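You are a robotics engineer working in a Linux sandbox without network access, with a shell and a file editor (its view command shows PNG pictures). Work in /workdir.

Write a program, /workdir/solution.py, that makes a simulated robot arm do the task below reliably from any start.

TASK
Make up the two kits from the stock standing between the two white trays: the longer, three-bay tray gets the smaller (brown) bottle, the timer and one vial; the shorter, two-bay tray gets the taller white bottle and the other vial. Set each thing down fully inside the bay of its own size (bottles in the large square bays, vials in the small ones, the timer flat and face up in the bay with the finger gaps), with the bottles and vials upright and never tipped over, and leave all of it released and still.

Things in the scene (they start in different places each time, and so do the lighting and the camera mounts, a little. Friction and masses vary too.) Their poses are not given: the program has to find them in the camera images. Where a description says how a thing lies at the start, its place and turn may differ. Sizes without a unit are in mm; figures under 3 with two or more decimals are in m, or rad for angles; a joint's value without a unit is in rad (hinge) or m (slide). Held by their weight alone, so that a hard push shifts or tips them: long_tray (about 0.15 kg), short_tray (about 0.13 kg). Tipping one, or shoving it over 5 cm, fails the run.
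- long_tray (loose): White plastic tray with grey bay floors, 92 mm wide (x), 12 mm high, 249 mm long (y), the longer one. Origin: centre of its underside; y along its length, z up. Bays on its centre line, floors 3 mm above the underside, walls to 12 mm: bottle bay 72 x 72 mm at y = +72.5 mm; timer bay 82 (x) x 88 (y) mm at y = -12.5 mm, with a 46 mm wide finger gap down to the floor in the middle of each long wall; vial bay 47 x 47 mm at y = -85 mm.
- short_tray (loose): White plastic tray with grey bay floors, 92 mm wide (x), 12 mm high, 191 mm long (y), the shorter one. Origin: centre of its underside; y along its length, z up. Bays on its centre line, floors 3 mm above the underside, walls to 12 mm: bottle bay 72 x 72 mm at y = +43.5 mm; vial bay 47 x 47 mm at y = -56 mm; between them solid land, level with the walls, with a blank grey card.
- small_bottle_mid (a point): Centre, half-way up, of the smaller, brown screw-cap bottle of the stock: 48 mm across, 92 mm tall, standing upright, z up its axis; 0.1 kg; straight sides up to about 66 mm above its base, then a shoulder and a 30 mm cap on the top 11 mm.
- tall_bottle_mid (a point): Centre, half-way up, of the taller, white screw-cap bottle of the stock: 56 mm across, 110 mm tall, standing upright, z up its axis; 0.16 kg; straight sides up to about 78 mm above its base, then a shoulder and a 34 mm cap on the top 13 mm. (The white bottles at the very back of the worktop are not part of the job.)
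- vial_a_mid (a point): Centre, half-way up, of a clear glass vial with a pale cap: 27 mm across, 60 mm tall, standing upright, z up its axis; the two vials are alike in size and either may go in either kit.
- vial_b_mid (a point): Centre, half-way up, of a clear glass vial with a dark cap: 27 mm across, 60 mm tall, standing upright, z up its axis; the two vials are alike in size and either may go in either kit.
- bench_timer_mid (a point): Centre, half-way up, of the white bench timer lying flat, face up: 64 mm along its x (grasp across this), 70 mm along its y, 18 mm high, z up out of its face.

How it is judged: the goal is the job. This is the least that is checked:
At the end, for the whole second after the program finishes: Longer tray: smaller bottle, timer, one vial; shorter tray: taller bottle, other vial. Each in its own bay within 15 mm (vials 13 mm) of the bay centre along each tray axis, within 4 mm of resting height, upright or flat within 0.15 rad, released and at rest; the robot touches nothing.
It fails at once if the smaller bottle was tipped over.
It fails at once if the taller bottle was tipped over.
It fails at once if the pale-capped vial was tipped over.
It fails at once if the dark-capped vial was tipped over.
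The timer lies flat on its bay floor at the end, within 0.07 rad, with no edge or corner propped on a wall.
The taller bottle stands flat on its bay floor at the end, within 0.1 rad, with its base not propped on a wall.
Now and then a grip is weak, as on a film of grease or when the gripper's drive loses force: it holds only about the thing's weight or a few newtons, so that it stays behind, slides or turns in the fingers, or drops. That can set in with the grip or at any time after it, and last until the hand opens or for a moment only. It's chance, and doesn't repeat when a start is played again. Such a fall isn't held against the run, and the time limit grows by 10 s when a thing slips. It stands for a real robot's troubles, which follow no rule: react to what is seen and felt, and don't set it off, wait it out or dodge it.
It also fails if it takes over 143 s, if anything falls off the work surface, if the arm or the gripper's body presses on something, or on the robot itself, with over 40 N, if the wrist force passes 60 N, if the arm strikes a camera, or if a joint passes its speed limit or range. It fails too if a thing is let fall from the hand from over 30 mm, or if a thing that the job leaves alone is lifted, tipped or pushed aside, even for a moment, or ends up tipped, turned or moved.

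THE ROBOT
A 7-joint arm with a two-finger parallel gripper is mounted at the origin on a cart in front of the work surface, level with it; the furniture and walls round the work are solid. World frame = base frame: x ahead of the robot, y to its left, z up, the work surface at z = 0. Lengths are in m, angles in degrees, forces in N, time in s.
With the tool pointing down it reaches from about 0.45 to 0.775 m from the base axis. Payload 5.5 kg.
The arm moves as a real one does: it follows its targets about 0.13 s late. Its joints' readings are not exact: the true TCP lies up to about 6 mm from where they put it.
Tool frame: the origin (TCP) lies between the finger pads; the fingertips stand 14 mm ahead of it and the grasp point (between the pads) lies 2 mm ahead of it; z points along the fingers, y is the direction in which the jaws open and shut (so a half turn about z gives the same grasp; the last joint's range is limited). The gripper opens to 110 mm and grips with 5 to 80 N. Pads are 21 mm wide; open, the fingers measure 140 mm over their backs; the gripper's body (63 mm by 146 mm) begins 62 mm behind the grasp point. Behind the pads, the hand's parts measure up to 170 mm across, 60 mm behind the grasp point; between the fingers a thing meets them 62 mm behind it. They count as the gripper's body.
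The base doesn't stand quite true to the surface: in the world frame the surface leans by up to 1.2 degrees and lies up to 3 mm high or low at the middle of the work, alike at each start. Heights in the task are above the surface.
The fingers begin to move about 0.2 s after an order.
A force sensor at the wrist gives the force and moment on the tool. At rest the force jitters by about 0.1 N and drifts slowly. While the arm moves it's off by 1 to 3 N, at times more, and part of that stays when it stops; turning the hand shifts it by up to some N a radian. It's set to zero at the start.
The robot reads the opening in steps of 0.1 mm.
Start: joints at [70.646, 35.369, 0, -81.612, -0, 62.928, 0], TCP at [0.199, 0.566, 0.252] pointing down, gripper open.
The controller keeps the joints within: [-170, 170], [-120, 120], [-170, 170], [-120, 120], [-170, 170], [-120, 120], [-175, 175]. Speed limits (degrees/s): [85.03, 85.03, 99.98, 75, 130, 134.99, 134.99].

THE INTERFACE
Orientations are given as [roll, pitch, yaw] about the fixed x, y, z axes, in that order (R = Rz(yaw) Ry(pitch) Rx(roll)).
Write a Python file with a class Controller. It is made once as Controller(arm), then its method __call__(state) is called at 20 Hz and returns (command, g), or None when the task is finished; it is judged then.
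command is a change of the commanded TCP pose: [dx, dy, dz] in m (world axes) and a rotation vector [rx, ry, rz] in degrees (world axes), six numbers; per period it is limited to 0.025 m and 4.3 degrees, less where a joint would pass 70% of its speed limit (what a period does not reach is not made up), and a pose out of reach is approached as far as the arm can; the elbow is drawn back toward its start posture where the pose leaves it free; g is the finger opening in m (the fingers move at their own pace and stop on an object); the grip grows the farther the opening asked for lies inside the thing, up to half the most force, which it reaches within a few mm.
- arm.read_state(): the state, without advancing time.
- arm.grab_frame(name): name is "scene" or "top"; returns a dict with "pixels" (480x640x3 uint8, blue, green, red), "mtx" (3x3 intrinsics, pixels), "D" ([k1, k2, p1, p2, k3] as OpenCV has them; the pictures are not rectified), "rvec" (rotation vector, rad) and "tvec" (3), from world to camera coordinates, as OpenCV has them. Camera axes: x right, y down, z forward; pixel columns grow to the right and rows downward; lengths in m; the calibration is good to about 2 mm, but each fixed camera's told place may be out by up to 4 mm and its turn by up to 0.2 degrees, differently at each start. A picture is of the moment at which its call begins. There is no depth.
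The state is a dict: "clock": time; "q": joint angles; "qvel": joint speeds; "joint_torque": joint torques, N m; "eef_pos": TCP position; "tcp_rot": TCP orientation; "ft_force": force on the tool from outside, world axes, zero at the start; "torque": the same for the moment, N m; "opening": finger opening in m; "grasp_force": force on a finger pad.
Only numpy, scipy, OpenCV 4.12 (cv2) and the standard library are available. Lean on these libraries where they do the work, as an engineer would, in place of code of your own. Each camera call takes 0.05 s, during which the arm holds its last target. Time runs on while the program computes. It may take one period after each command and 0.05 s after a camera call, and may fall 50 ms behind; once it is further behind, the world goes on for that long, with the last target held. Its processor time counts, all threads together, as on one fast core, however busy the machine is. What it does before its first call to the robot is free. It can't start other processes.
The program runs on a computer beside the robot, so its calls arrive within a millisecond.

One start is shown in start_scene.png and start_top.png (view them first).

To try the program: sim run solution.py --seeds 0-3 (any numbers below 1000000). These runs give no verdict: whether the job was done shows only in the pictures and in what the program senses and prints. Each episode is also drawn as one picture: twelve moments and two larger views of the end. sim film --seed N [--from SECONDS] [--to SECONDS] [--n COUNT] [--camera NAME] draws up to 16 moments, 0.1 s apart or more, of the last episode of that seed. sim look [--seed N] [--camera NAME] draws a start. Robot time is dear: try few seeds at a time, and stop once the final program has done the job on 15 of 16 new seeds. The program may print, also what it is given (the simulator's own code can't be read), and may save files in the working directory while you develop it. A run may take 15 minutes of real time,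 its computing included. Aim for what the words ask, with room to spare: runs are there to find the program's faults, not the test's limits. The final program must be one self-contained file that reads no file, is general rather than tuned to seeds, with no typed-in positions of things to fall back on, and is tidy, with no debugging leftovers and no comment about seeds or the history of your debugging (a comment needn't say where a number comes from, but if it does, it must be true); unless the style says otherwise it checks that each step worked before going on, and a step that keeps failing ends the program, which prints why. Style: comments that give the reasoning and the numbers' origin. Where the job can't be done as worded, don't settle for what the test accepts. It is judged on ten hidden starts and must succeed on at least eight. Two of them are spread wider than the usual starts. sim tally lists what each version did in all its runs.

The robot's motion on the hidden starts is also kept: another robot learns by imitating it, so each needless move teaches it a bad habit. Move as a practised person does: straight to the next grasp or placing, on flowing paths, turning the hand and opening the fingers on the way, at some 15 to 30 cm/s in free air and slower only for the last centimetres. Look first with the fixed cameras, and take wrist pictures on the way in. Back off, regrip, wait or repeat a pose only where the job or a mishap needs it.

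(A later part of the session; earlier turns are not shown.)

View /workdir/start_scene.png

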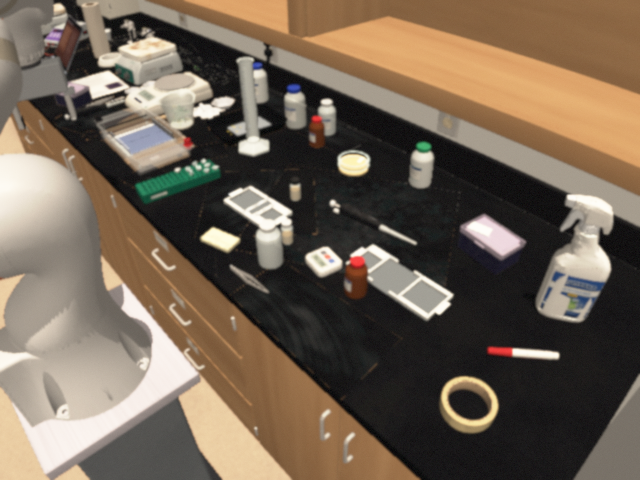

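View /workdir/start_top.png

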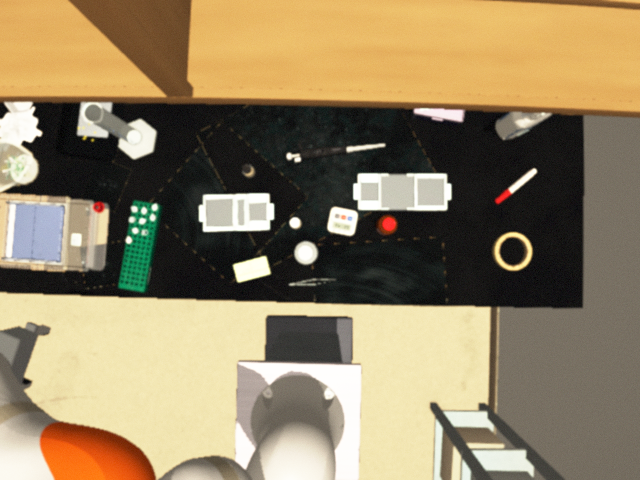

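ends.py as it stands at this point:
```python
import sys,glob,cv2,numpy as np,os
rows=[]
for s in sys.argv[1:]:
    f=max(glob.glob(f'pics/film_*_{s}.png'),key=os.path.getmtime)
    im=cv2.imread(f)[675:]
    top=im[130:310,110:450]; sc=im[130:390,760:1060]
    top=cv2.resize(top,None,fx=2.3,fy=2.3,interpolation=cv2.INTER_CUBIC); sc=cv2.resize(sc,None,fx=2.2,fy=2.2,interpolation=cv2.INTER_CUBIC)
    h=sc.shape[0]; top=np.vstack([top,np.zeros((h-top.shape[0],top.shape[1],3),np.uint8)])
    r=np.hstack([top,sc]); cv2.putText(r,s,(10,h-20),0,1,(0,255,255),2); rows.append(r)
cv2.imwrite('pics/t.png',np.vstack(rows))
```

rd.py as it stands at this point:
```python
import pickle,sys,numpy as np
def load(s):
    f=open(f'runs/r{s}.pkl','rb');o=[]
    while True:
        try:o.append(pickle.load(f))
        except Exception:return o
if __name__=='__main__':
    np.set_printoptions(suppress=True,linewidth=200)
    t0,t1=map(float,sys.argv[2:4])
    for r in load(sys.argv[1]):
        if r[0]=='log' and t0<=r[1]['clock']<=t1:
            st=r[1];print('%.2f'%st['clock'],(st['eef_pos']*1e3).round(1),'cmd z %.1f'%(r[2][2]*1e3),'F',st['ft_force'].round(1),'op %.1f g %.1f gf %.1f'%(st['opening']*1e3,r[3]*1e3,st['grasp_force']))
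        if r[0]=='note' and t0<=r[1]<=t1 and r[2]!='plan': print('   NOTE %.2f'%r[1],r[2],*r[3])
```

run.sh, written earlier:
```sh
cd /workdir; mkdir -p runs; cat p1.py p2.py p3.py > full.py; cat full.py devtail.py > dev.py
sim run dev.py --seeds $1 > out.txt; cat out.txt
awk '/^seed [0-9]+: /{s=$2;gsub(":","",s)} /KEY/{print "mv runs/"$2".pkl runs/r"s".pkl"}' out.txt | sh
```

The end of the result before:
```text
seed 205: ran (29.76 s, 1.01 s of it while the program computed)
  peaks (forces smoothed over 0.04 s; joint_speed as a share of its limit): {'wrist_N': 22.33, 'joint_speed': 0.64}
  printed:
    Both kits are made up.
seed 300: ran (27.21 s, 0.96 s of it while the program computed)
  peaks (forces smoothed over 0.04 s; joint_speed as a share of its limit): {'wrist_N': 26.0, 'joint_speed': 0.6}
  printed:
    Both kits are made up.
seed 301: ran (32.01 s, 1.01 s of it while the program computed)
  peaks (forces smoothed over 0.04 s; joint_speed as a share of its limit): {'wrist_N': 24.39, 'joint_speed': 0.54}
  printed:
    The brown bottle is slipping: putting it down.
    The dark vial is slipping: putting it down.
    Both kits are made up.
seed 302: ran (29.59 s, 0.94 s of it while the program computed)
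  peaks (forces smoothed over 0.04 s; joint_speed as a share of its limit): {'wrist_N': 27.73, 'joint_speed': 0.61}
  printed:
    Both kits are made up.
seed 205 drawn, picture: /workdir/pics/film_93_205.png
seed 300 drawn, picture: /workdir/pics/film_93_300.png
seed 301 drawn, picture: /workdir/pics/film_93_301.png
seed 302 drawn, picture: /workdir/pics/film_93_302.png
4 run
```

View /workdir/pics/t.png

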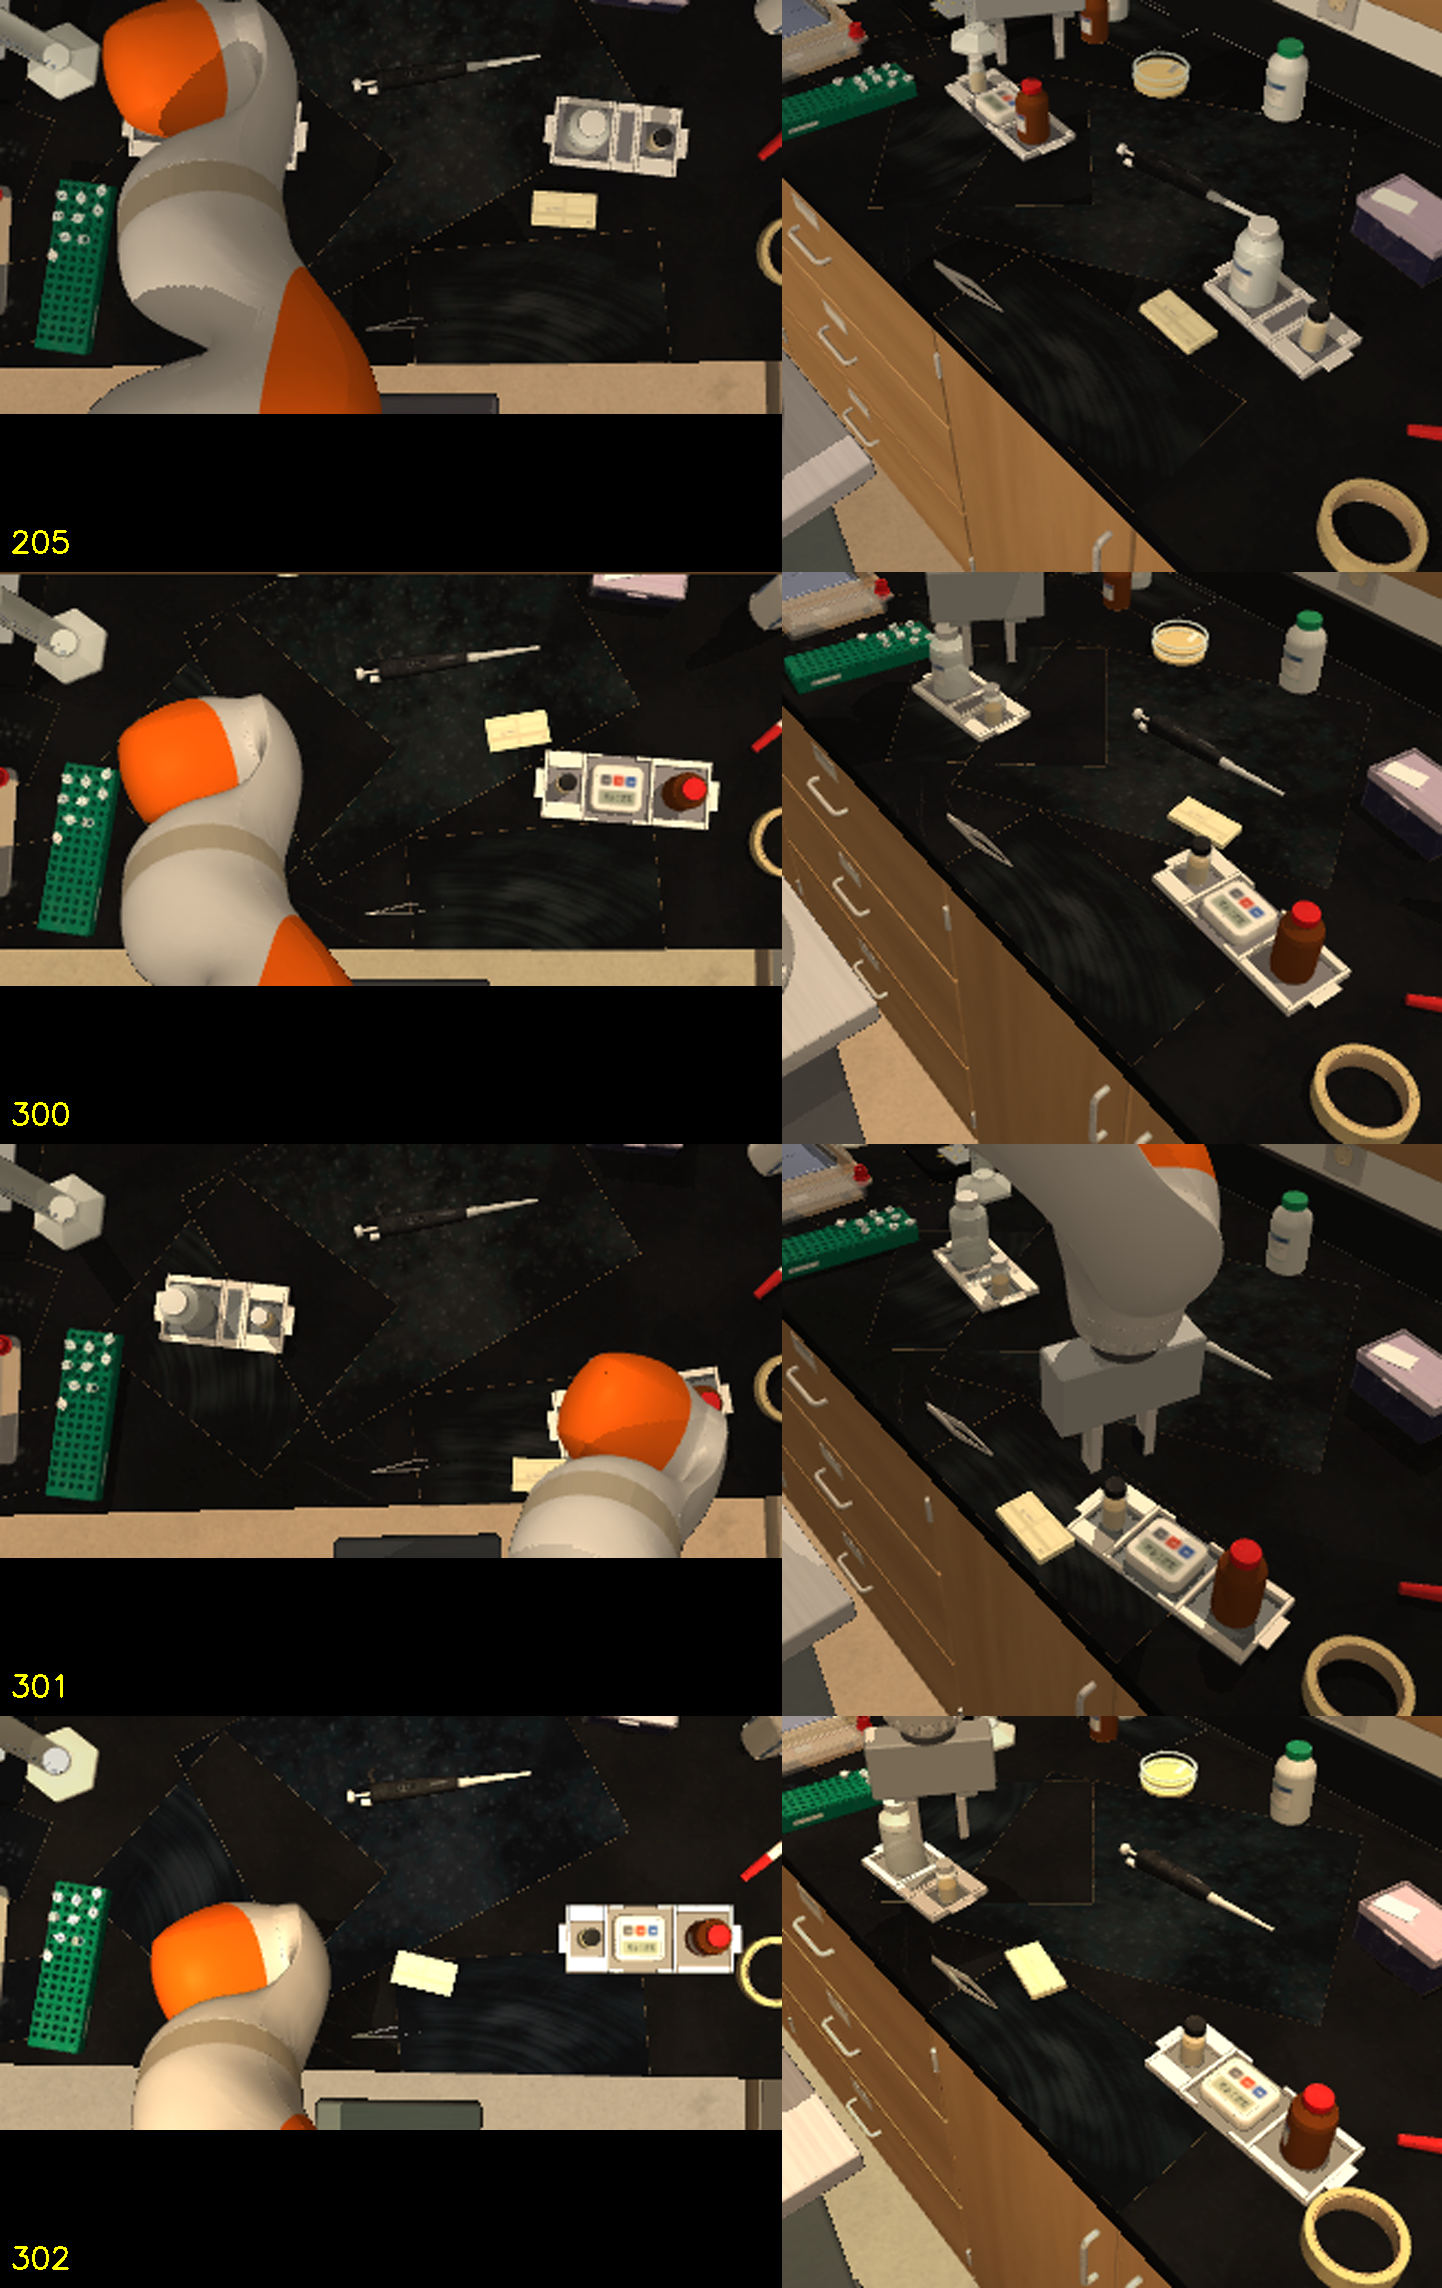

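```bash
cd /workdir && sim run solution.py --seeds 303-308 | grep -v drawn; python3 ends.py 303 304 305; cp pics/t.png pics/ta.png; python3 ends.py 306 307 308
```

View /workdir/pics/ta.png

View /workdir/pics/t.png

```text
seed 303: ran (27.63 s, 0.93 s of it while the program computed)
  peaks (forces smoothed over 0.04 s; joint_speed as a share of its limit): {'wrist_N': 23.9, 'joint_speed': 0.62}
  printed:
    Both kits are made up.
seed 304: ran (33.84 s, 2.04 s of it while the program computed)
  peaks (forces smoothed over 0.04 s; joint_speed as a share of its limit): {'wrist_N': 22.6, 'joint_speed': 0.68}
  printed:
    The timer is slipping: putting it down.
    Both kits are made up.
seed 305: ran (30.35 s, 0.95 s of it while the program computed)
  peaks (forces smoothed over 0.04 s; joint_speed as a share of its limit): {'wrist_N': 29.33, 'joint_speed': 0.58}
  printed:
    The brown bottle is slipping: putting it down.
    Both kits are made up.
seed 306: ran (28.36 s, 0.96 s of it while the program computed)
  peaks (forces smoothed over 0.04 s; joint_speed as a share of its limit): {'wrist_N': 19.68, 'joint_speed': 0.57}
  printed:
    Both kits are made up.
seed 307: stopped at 13.53 s: the force at the wrist passed 60 N (13.53 s, 0.99 s of it while the program computed)
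  peaks (forces smoothed over 0.04 s; joint_speed as a share of its limit): {'wrist_N': 60.22, 'joint_speed': 0.62}
seed 308: ran (29.83 s, 0.83 s of it while the program computed)
  peaks (forces smoothed over 0.04 s; joint_speed as a share of its limit): {'wrist_N': 27.03, 'joint_speed': 0.53}
  printed:
    The white bottle is slipping: putting it down.
    Both kits are made up.
6 run
```

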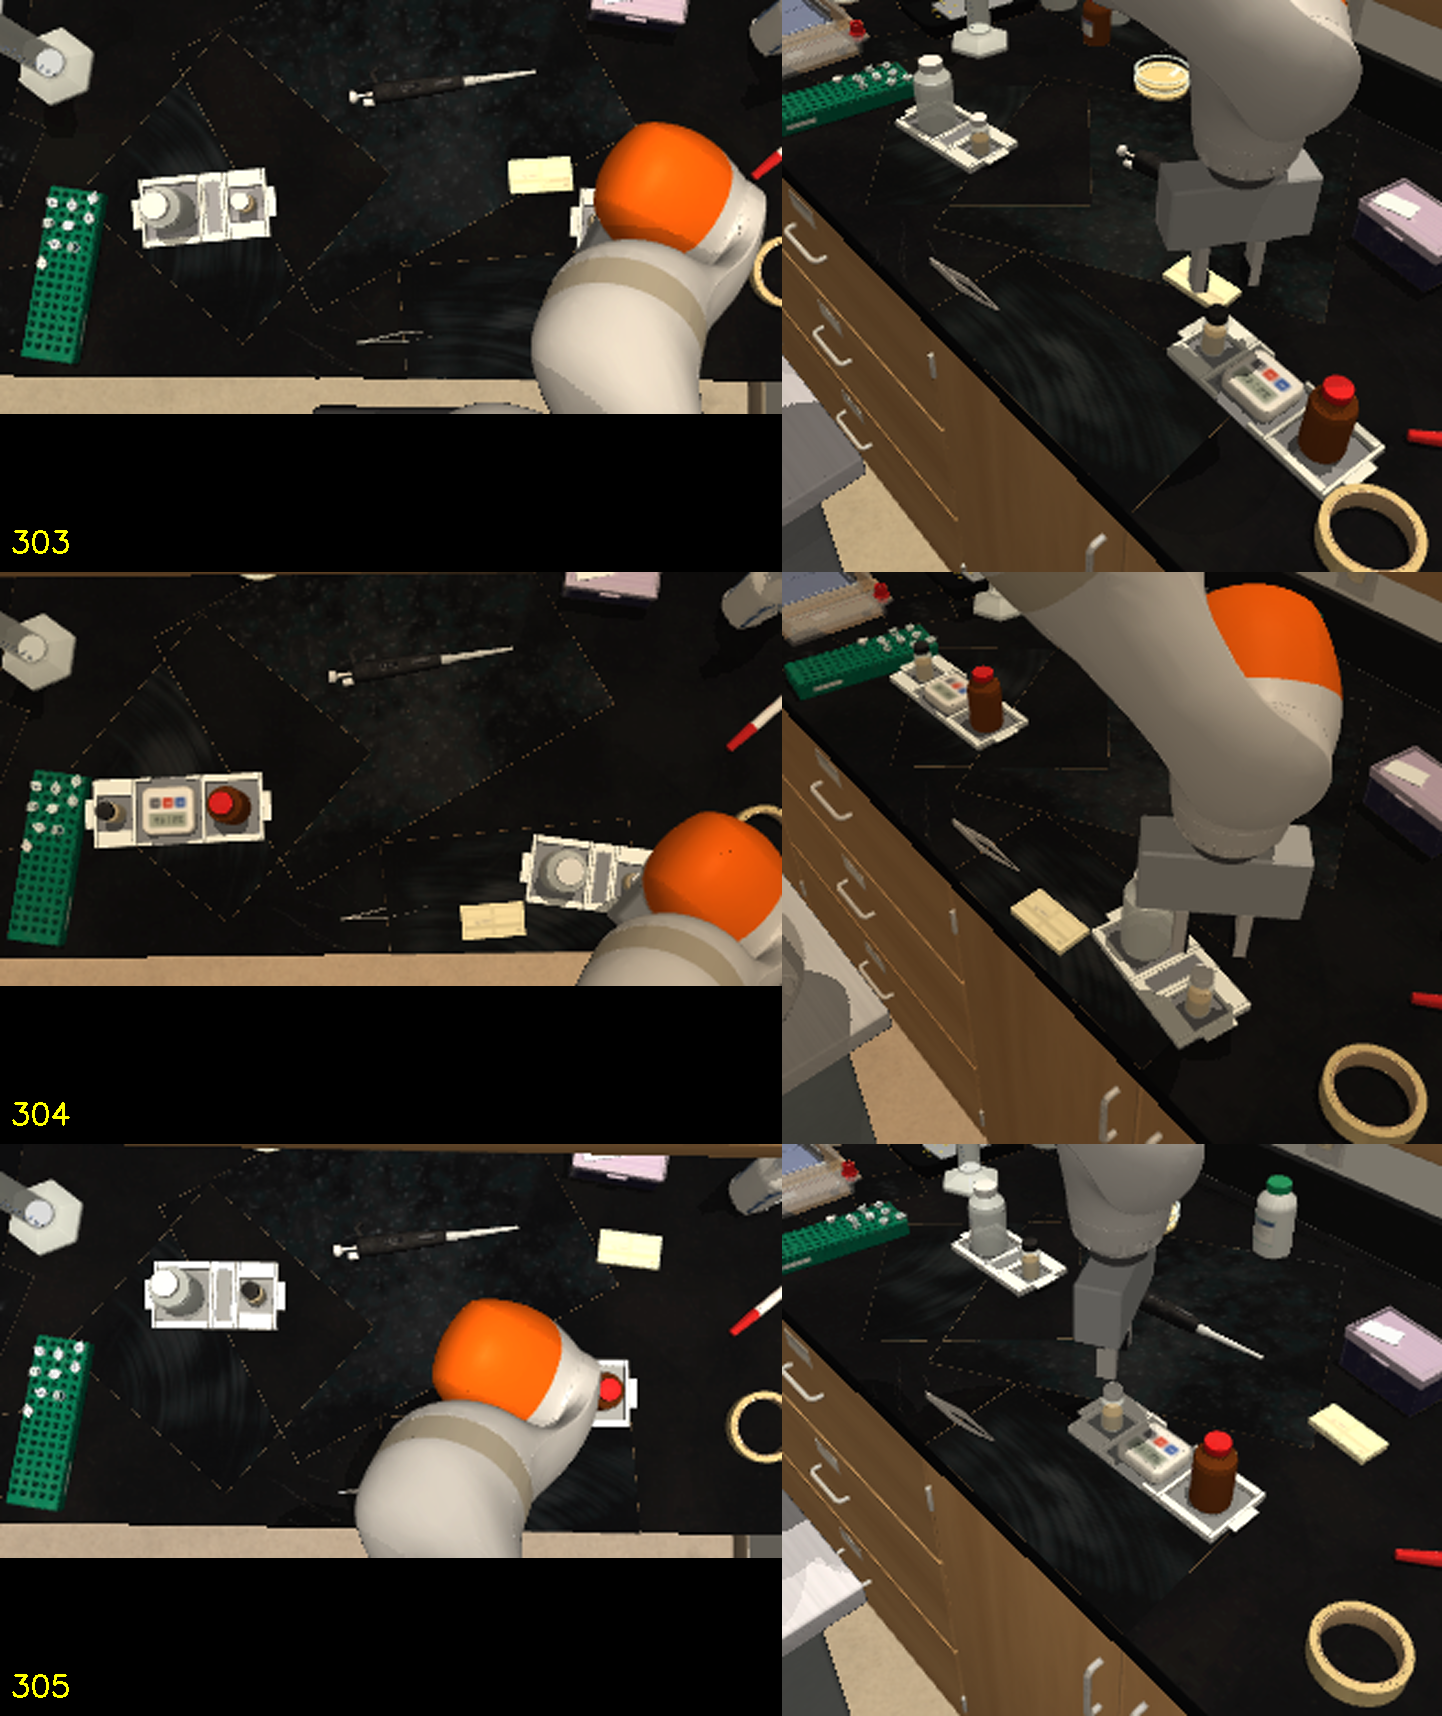

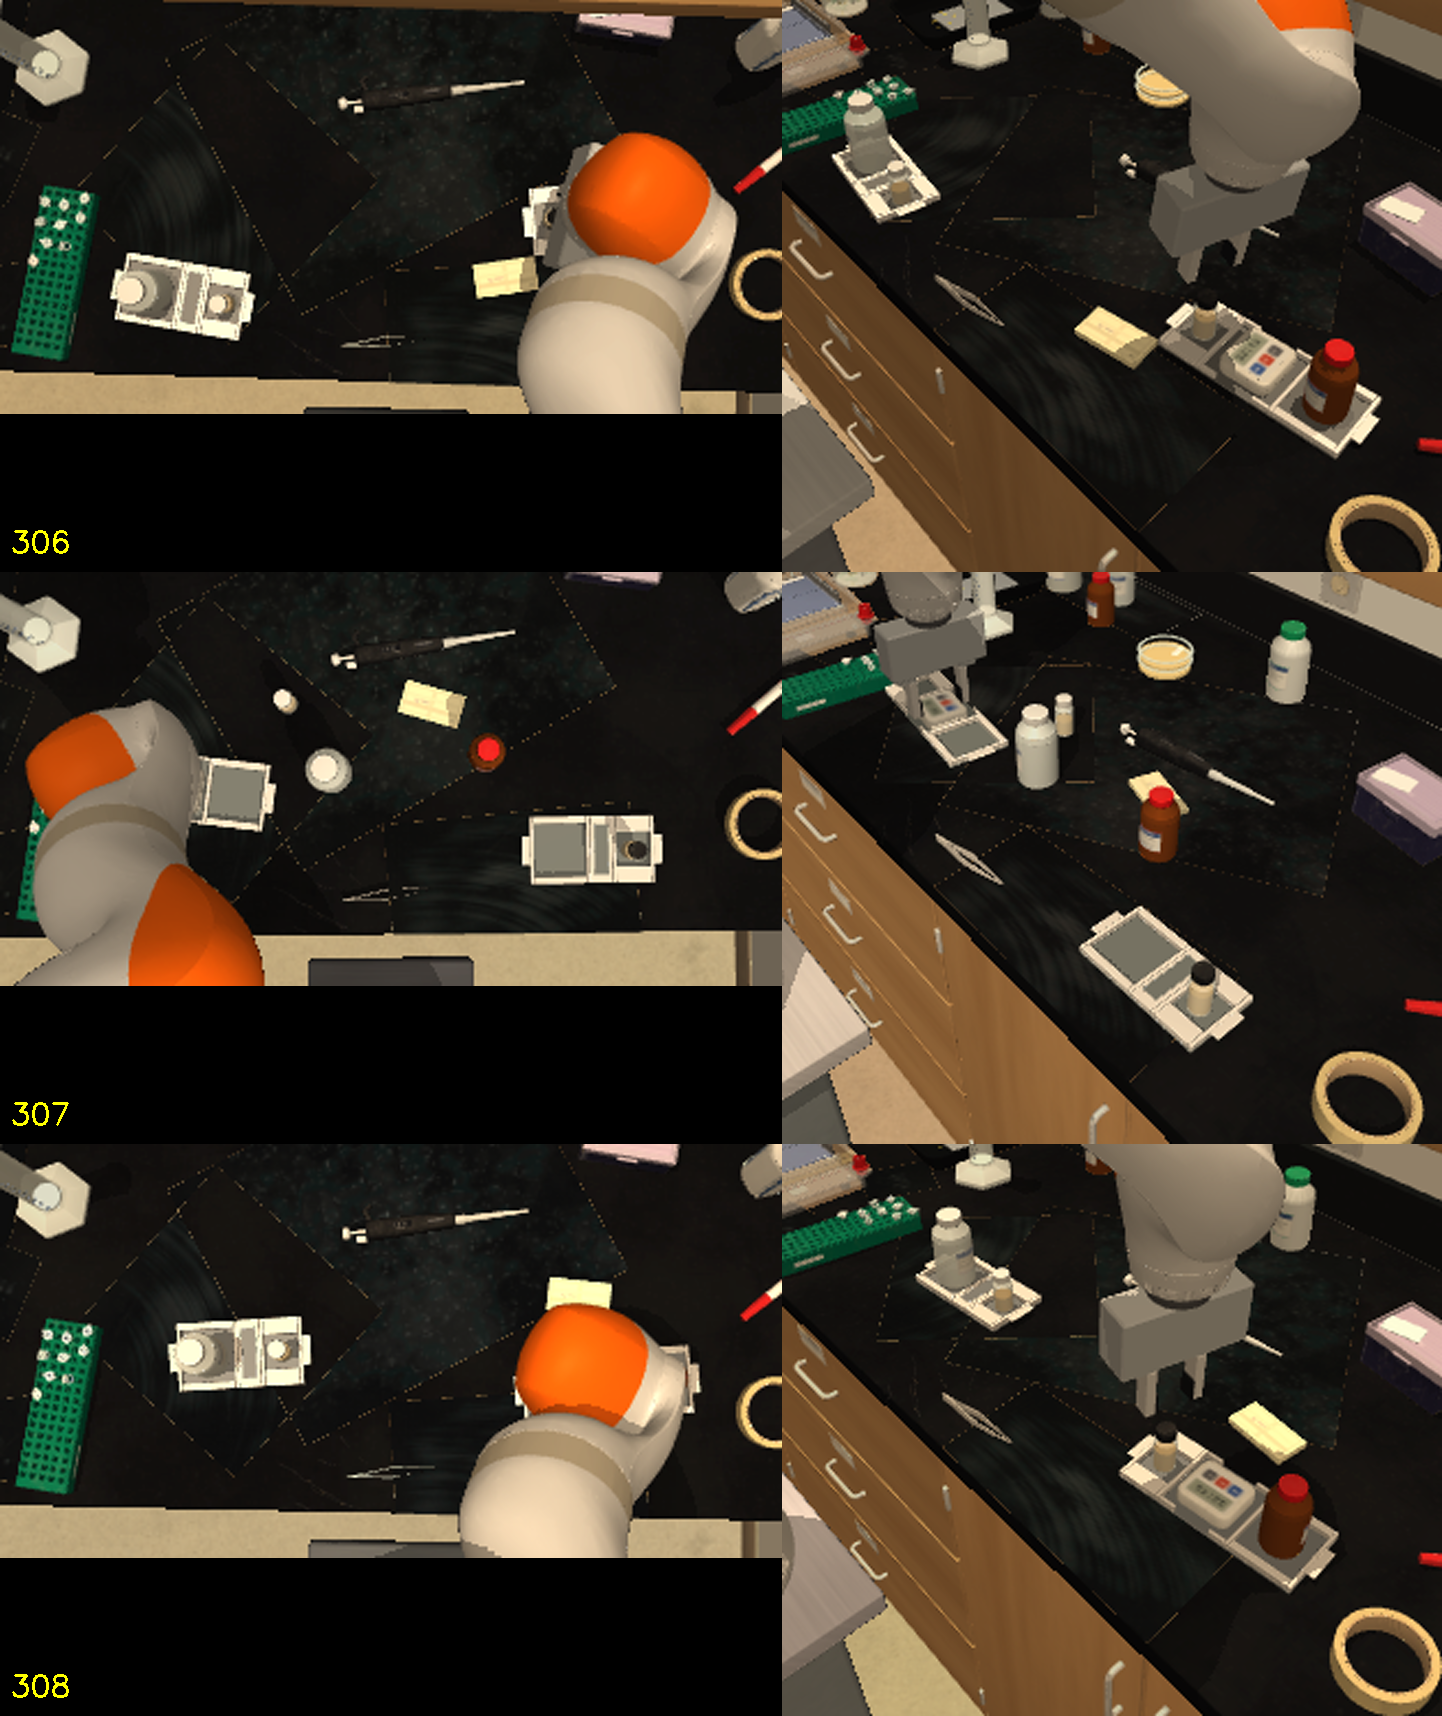

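```bash
cd /workdir && sim film --seed 307 --from 12.0 --to 13.53 --n 4 ; sim film --seed 307 --from 10.5 --to 13.53 --n 16; ls -t pics | head -3
```

```text
picture: /workdir/pics/part_2_307.png
picture: /workdir/pics/part_3_307.png
part_3_307.png
part_2_307.png
t.png
```

View /workdir/pics/part_3_307.png

```bash
cd /workdir && bash run.sh 307; python3 rd.py 307 10.2 14
```

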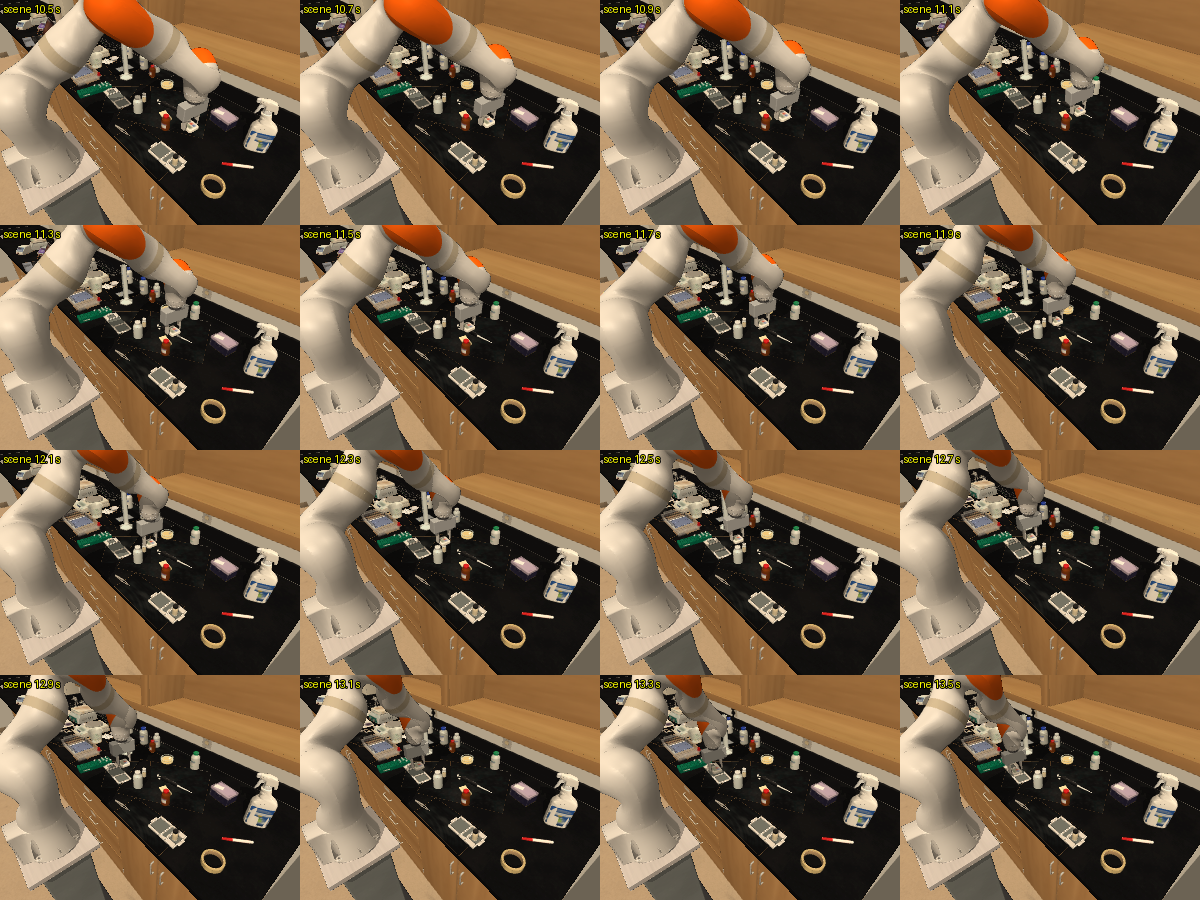

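```text
seed 307: ran (30.52 s, 0.92 s of it while the program computed)
  peaks (forces smoothed over 0.04 s; joint_speed as a share of its limit): {'wrist_N': 26.0, 'joint_speed': 0.62}
  printed:
    KEY e3637021
    0.10 plan dark vial -> short tray cost 3.0 pick [366.9 216.1] place [ 416.6 -361. ] yaw [75. 75.] tilt 0 gap 12
    7.30 touch [-0.   0.1  0.1]
    7.60 plan timer -> long tray cost 6.6 pick [ 561.9 -311.3] place [506.5 260.6] yaw [83. 82.] tilt 0 gap 12
    9.00 lost [-1.2  0.   0.6]
    9.20 lost [-0.9 -0.   0.4]
    9.35 lost [-0.5 -0.1  0.3]
    9.67 lost [-0.4 -0.1  0.2]
    13.67 touch [-0.3 -0.1 -0.2]
    13.97 plan white bottle -> short tray cost 1.7 pick [523.8  48.4] place [ 415.7 -261.5] yaw [60. 60.] tilt 0 gap 12
    18.62 touch [-0.2  0.1 -0.6]
    18.92 plan brown bottle -> long tray cost 1.8 pick [ 547.2 -161.2] place [495.3 176.3] yaw [60. 60.] tilt 0 gap 12
    23.52 touch [-0.2 -0.2 -0.4]
    23.82 plan pale vial -> long tray cost 1.3 pick [619.6 108.7] place [516.  332.4] yaw [60. 60.] tilt 0 gap 12
    25.62 lost [-0.5  0.1  0.3]
    27.97 touch [-0.4  0.  -0.1]
    Both kits are made up.
seed 307 drawn, picture: /workdir/pics/film_100_307.png
1 run
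10.22 [ 564.2 -315.3   99.1] cmd z 112.9 F [-0.8  0.4  0.3] op 63.0 g 58.0 gf 40.0
10.27 [ 564.5 -314.4  107.5] cmd z 113.9 F [-0.5 -0.5  0.6] op 63.0 g 58.0 gf 40.0
10.32 [ 565.2 -312.7  113.6] cmd z 114.0 F [-1.  -1.4  1.1] op 63.0 g 58.0 gf 40.0
   NOTE 10.42 hand [-0.3358503  -0.00931455]
10.37 [ 566.5 -309.8  117.5] cmd z 114.0 F [-1.7 -2.4  0.4] op 63.0 g 58.0 gf 40.0
10.47 [ 571.2 -299.6  120.6] cmd z 114.0 F [-0.8 -1.3 -0.9] op 63.0 g 58.0 gf 40.0
10.52 [ 573.9 -293.4  121. ] cmd z 114.0 F [-1.6 -2.3 -1.2] op 63.0 g 58.0 gf 40.0
10.57 [ 577.8 -284.9  121.1] cmd z 114.0 F [-0.8 -1.3 -1.5] op 63.0 g 58.0 gf 40.0
10.62 [ 581.9 -275.2  121.1] cmd z 114.0 F [-0.4 -0.3 -1.5] op 63.0 g 58.0 gf 40.0
10.67 [ 586.1 -265.   121. ] cmd z 114.0 F [-0.  -0.1 -1. ] op 63.0 g 58.0 gf 40.0
10.72 [ 590.2 -254.5  120.9] cmd z 114.0 F [ 0.7  0.2 -1.6] op 63.0 g 58.0 gf 40.0
10.77 [ 594.2 -243.9  120.8] cmd z 114.0 F [ 0.8  0.4 -2. ] op 63.0 g 58.0 gf 40.0
10.82 [ 598.  -233.2  120.7] cmd z 114.0 F [ 0.1  0.2 -1.4] op 63.0 g 58.0 gf 40.0
10.87 [ 601.6 -222.3  120.5] cmd z 114.0 F [-0.1 -0.5 -1.1] op 63.0 g 58.0 gf 40.0
10.92 [ 605.  -211.4  120.4] cmd z 114.0 F [-0.6 -0.4 -1.3] op 63.0 g 58.0 gf 40.0
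10.97 [ 608.2 -200.5  120.3] cmd z 114.0 F [-0.9 -0.5 -0.7] op 63.0 g 58.0 gf 40.0
11.02 [ 611.2 -189.4  120.1] cmd z 114.0 F [-1.  -0.1 -0.6] op 63.0 g 58.0 gf 40.0
11.07 [ 614.  -178.3  120. ] cmd z 114.0 F [ 0.2 -0.4 -1. ] op 63.0 g 58.0 gf 40.0
11.12 [ 616.5 -167.2  119.8] cmd z 114.0 F [-0.1 -0.4 -0.9] op 63.0 g 58.0 gf 40.0
11.17 [ 618.8 -156.   119.7] cmd z 114.0 F [ 0.   0.1 -0.6] op 63.0 g 58.0 gf 40.0
11.22 [ 620.8 -144.7  119.5] cmd z 114.0 F [ 0.3 -0.4 -1.2] op 63.0 g 58.0 gf 40.0
11.27 [ 622.6 -133.4  119.3] cmd z 114.0 F [ 0.2 -0.3 -0.7] op 63.0 g 58.0 gf 40.0
11.32 [ 624.1 -122.1  119.2] cmd z 114.0 F [ 0.8 -1.4 -1.4] op 63.0 g 58.0 gf 40.0
11.37 [ 625.4 -110.7  119. ] cmd z 114.0 F [-0.2 -0.1 -1.3] op 63.0 g 58.0 gf 40.0
11.42 [626.4 -99.3 118.8] cmd z 114.0 F [-0.2  0.  -1.2] op 63.0 g 58.0 gf 40.0
11.47 [627.1 -87.9 118.6] cmd z 114.0 F [ 0.2  0.4 -1.1] op 63.0 g 58.0 gf 40.0
11.52 [627.6 -76.5 118.4] cmd z 114.0 F [-0.2 -0.5 -1.2] op 63.0 g 58.0 gf 40.0
11.57 [627.8 -65.1 118.3] cmd z 114.0 F [ 0.1 -0.5 -1.6] op 63.0 g 58.0 gf 40.0
11.62 [627.6 -53.6 118.1] cmd z 114.0 F [-0.3 -0.7 -1. ] op 63.0 g 58.0 gf 40.0
11.67 [627.3 -42.2 117.9] cmd z 113.9 F [ 0.4 -0.9 -1.4] op 63.0 g 58.0 gf 40.0
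11.72 [626.6 -30.8 117.7] cmd z 113.9 F [-0.1 -0.4 -0.8] op 63.0 g 58.0 gf 40.0
11.77 [625.7 -19.4 117.5] cmd z 113.9 F [-0.3 -0.6 -0.7] op 63.0 g 58.0 gf 40.0
11.82 [624.4  -8.  117.3] cmd z 113.9 F [ 0.2 -0.1 -0.8] op 63.0 g 58.0 gf 40.0
11.87 [622.9   3.3 117.1] cmd z 113.9 F [-0.3 -0.3 -0.8] op 63.0 g 58.0 gf 40.0
11.92 [621.1  14.6 116.9] cmd z 113.9 F [-0.3 -0.3 -0.7] op 63.0 g 58.0 gf 40.0
11.97 [619.   25.8 116.7] cmd z 113.9 F [ 0.3 -0.7 -1.6] op 63.0 g 58.0 gf 40.0
12.02 [616.7  37.  116.5] cmd z 113.9 F [-0.6 -0.5 -1.3] op 63.0 g 58.0 gf 40.0
12.07 [614.   48.2 116.3] cmd z 113.9 F [-0.1 -0.1 -1.4] op 63.0 g 58.0 gf 40.0
12.12 [611.2  59.2 116.1] cmd z 113.9 F [-0.3 -0.  -0.6] op 63.0 g 58.0 gf 40.0
12.17 [608.   70.2 115.9] cmd z 113.9 F [-0.6  0.4 -0.3] op 63.0 g 58.0 gf 40.0
   NOTE 12.27 hand [-0.18623547  0.30600191]
12.22 [604.6  81.2 115.6] cmd z 113.9 F [ 0.5 -1.7 -1. ] op 63.0 g 58.0 gf 40.0
12.32 [596.9 103.3 115.2] cmd z 113.9 F [-0.  -0.6 -1. ] op 63.0 g 58.0 gf 40.0
12.37 [593.2 112.6 115. ] cmd z 113.8 F [ 0.5 -2.1 -1.2] op 63.0 g 58.0 gf 40.0
12.42 [588.8 123.3 114.8] cmd z 113.6 F [-0.2  0.  -1.9] op 63.0 g 58.0 gf 40.0
12.47 [584.1 134.1 114.6] cmd z 112.9 F [-0.1  0.1 -1.1] op 63.0 g 58.0 gf 40.0
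12.52 [579.2 144.6 114.3] cmd z 111.4 F [ 0.3  0.1 -1.6] op 63.0 g 58.0 gf 40.0
12.57 [574.2 155.  113.8] cmd z 108.9 F [ 0.7  0.5 -0.9] op 63.0 g 58.0 gf 40.0
12.62 [569.  165.2 112.8] cmd z 105.3 F [ 0.4  0.9 -0.4] op 63.0 g 58.0 gf 40.0
12.67 [563.6 175.2 111.2] cmd z 100.5 F [-0.6  0.4 -0.3] op 63.0 g 58.0 gf 40.0
12.72 [558.  185.2 108.7] cmd z 94.6 F [-0.4  0.  -0.2] op 63.0 g 58.0 gf 40.0
12.77 [552.3 195.  105.2] cmd z 87.8 F [-0.7 -0.1 -0.1] op 63.0 g 58.0 gf 40.0
12.82 [546.4 204.7 100.6] cmd z 80.2 F [-0.1 -0.1 -0.7] op 63.0 g 58.0 gf 40.0
12.87 [540.4 214.1  94.9] cmd z 72.1 F [-0.8  0.2 -0.6] op 63.0 g 63.1 gf 40.0
12.92 [534.4 223.1  88.3] cmd z 64.0 F [-1.   0.7 -0.1] op 63.0 g 63.1 gf 40.0
12.97 [528.8 231.3  80.9] cmd z 56.0 F [-1.1  0.4 -1.4] op 63.0 g 63.1 gf 40.0
13.02 [523.7 238.5  73.1] cmd z 48.6 F [-0.8  0.  -1.5] op 63.0 g 63.1 gf 40.0
13.07 [519.4 244.4  65.2] cmd z 42.0 F [-1.1  0.9 -1.5] op 63.0 g 63.1 gf 40.0
13.12 [516.  249.1  57.3] cmd z 36.3 F [-1.3  1.3 -0.9] op 63.2 g 63.1 gf 16.2
13.17 [513.4 252.4  49.9] cmd z 31.9 F [-1.3  0.8 -2.2] op 63.4 g 63.1 gf 13.1
13.22 [511.8 254.5  43.1] cmd z 28.6 F [-0.9  0.  -2.1] op 63.4 g 63.1 gf 12.5
13.27 [510.9 255.7  37.3] cmd z 26.4 F [-0.8  0.4 -2.5] op 63.4 g 63.1 gf 12.4
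13.32 [510.5 256.3  32.5] cmd z 24.6 F [-0.8  0.3 -2.6] op 63.4 g 63.1 gf 12.4
13.37 [510.3 256.5  28.7] cmd z 23.4 F [-0.4 -0.3 -2.1] op 63.4 g 63.1 gf 12.4
13.42 [510.2 256.6  25.9] cmd z 22.5 F [-0.8 -0.2 -2.1] op 63.4 g 63.1 gf 12.4
13.47 [510.2 256.6  23.8] cmd z 21.8 F [-0.3 -0.  -2.1] op 63.4 g 63.1 gf 12.4
13.52 [510.2 256.7  22.2] cmd z 21.1 F [-0.5 -0.2 -1.5] op 63.4 g 63.1 gf 12.4
13.57 [510.3 256.7  21.1] cmd z 20.4 F [-0.5 -0.3 -1.6] op 63.4 g 63.1 gf 12.4
13.62 [510.3 256.7  20.2] cmd z 19.7 F [-0.2 -0.  -1.6] op 63.4 g 63.1 gf 12.4
   NOTE 13.67 touch [-0.3 -0.1 -0.2]
13.67 [510.3 256.7  19.5] cmd z 22.1 F [-6.  -2.7 27.1] op 63.4 g 63.1 gf 13.3
13.72 [510.4 256.7  19.2] cmd z 22.1 F [-7.3 -2.6 27.2] op 63.4 g 78.0 gf 14.1
13.77 [510.3 256.7  19.3] cmd z 22.1 F [-2.5 -1.1  8. ] op 63.4 g 78.0 gf 13.3
13.82 [510.2 256.7  19.6] cmd z 22.1 F [-0.4  0.  -1.4] op 63.4 g 78.0 gf 13.1
13.87 [510.2 256.7  19.8] cmd z 22.1 F [-0.4 -0.1 -1. ] op 63.4 g 78.0 gf 13.1
13.92 [510.1 256.7  19.9] cmd z 22.1 F [-0.5 -0.1 -1.2] op 63.4 g 78.0 gf 13.1
   NOTE 13.97 route h 0.088 len 0.23/0.21 T 1.67 lead 0.10 ov 0.65
13.97 [510.1 256.7  20. ] cmd z 22.3 F [-0.5 -0.1 -0. ] op 71.1 g 78.0 gf 0.0
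```

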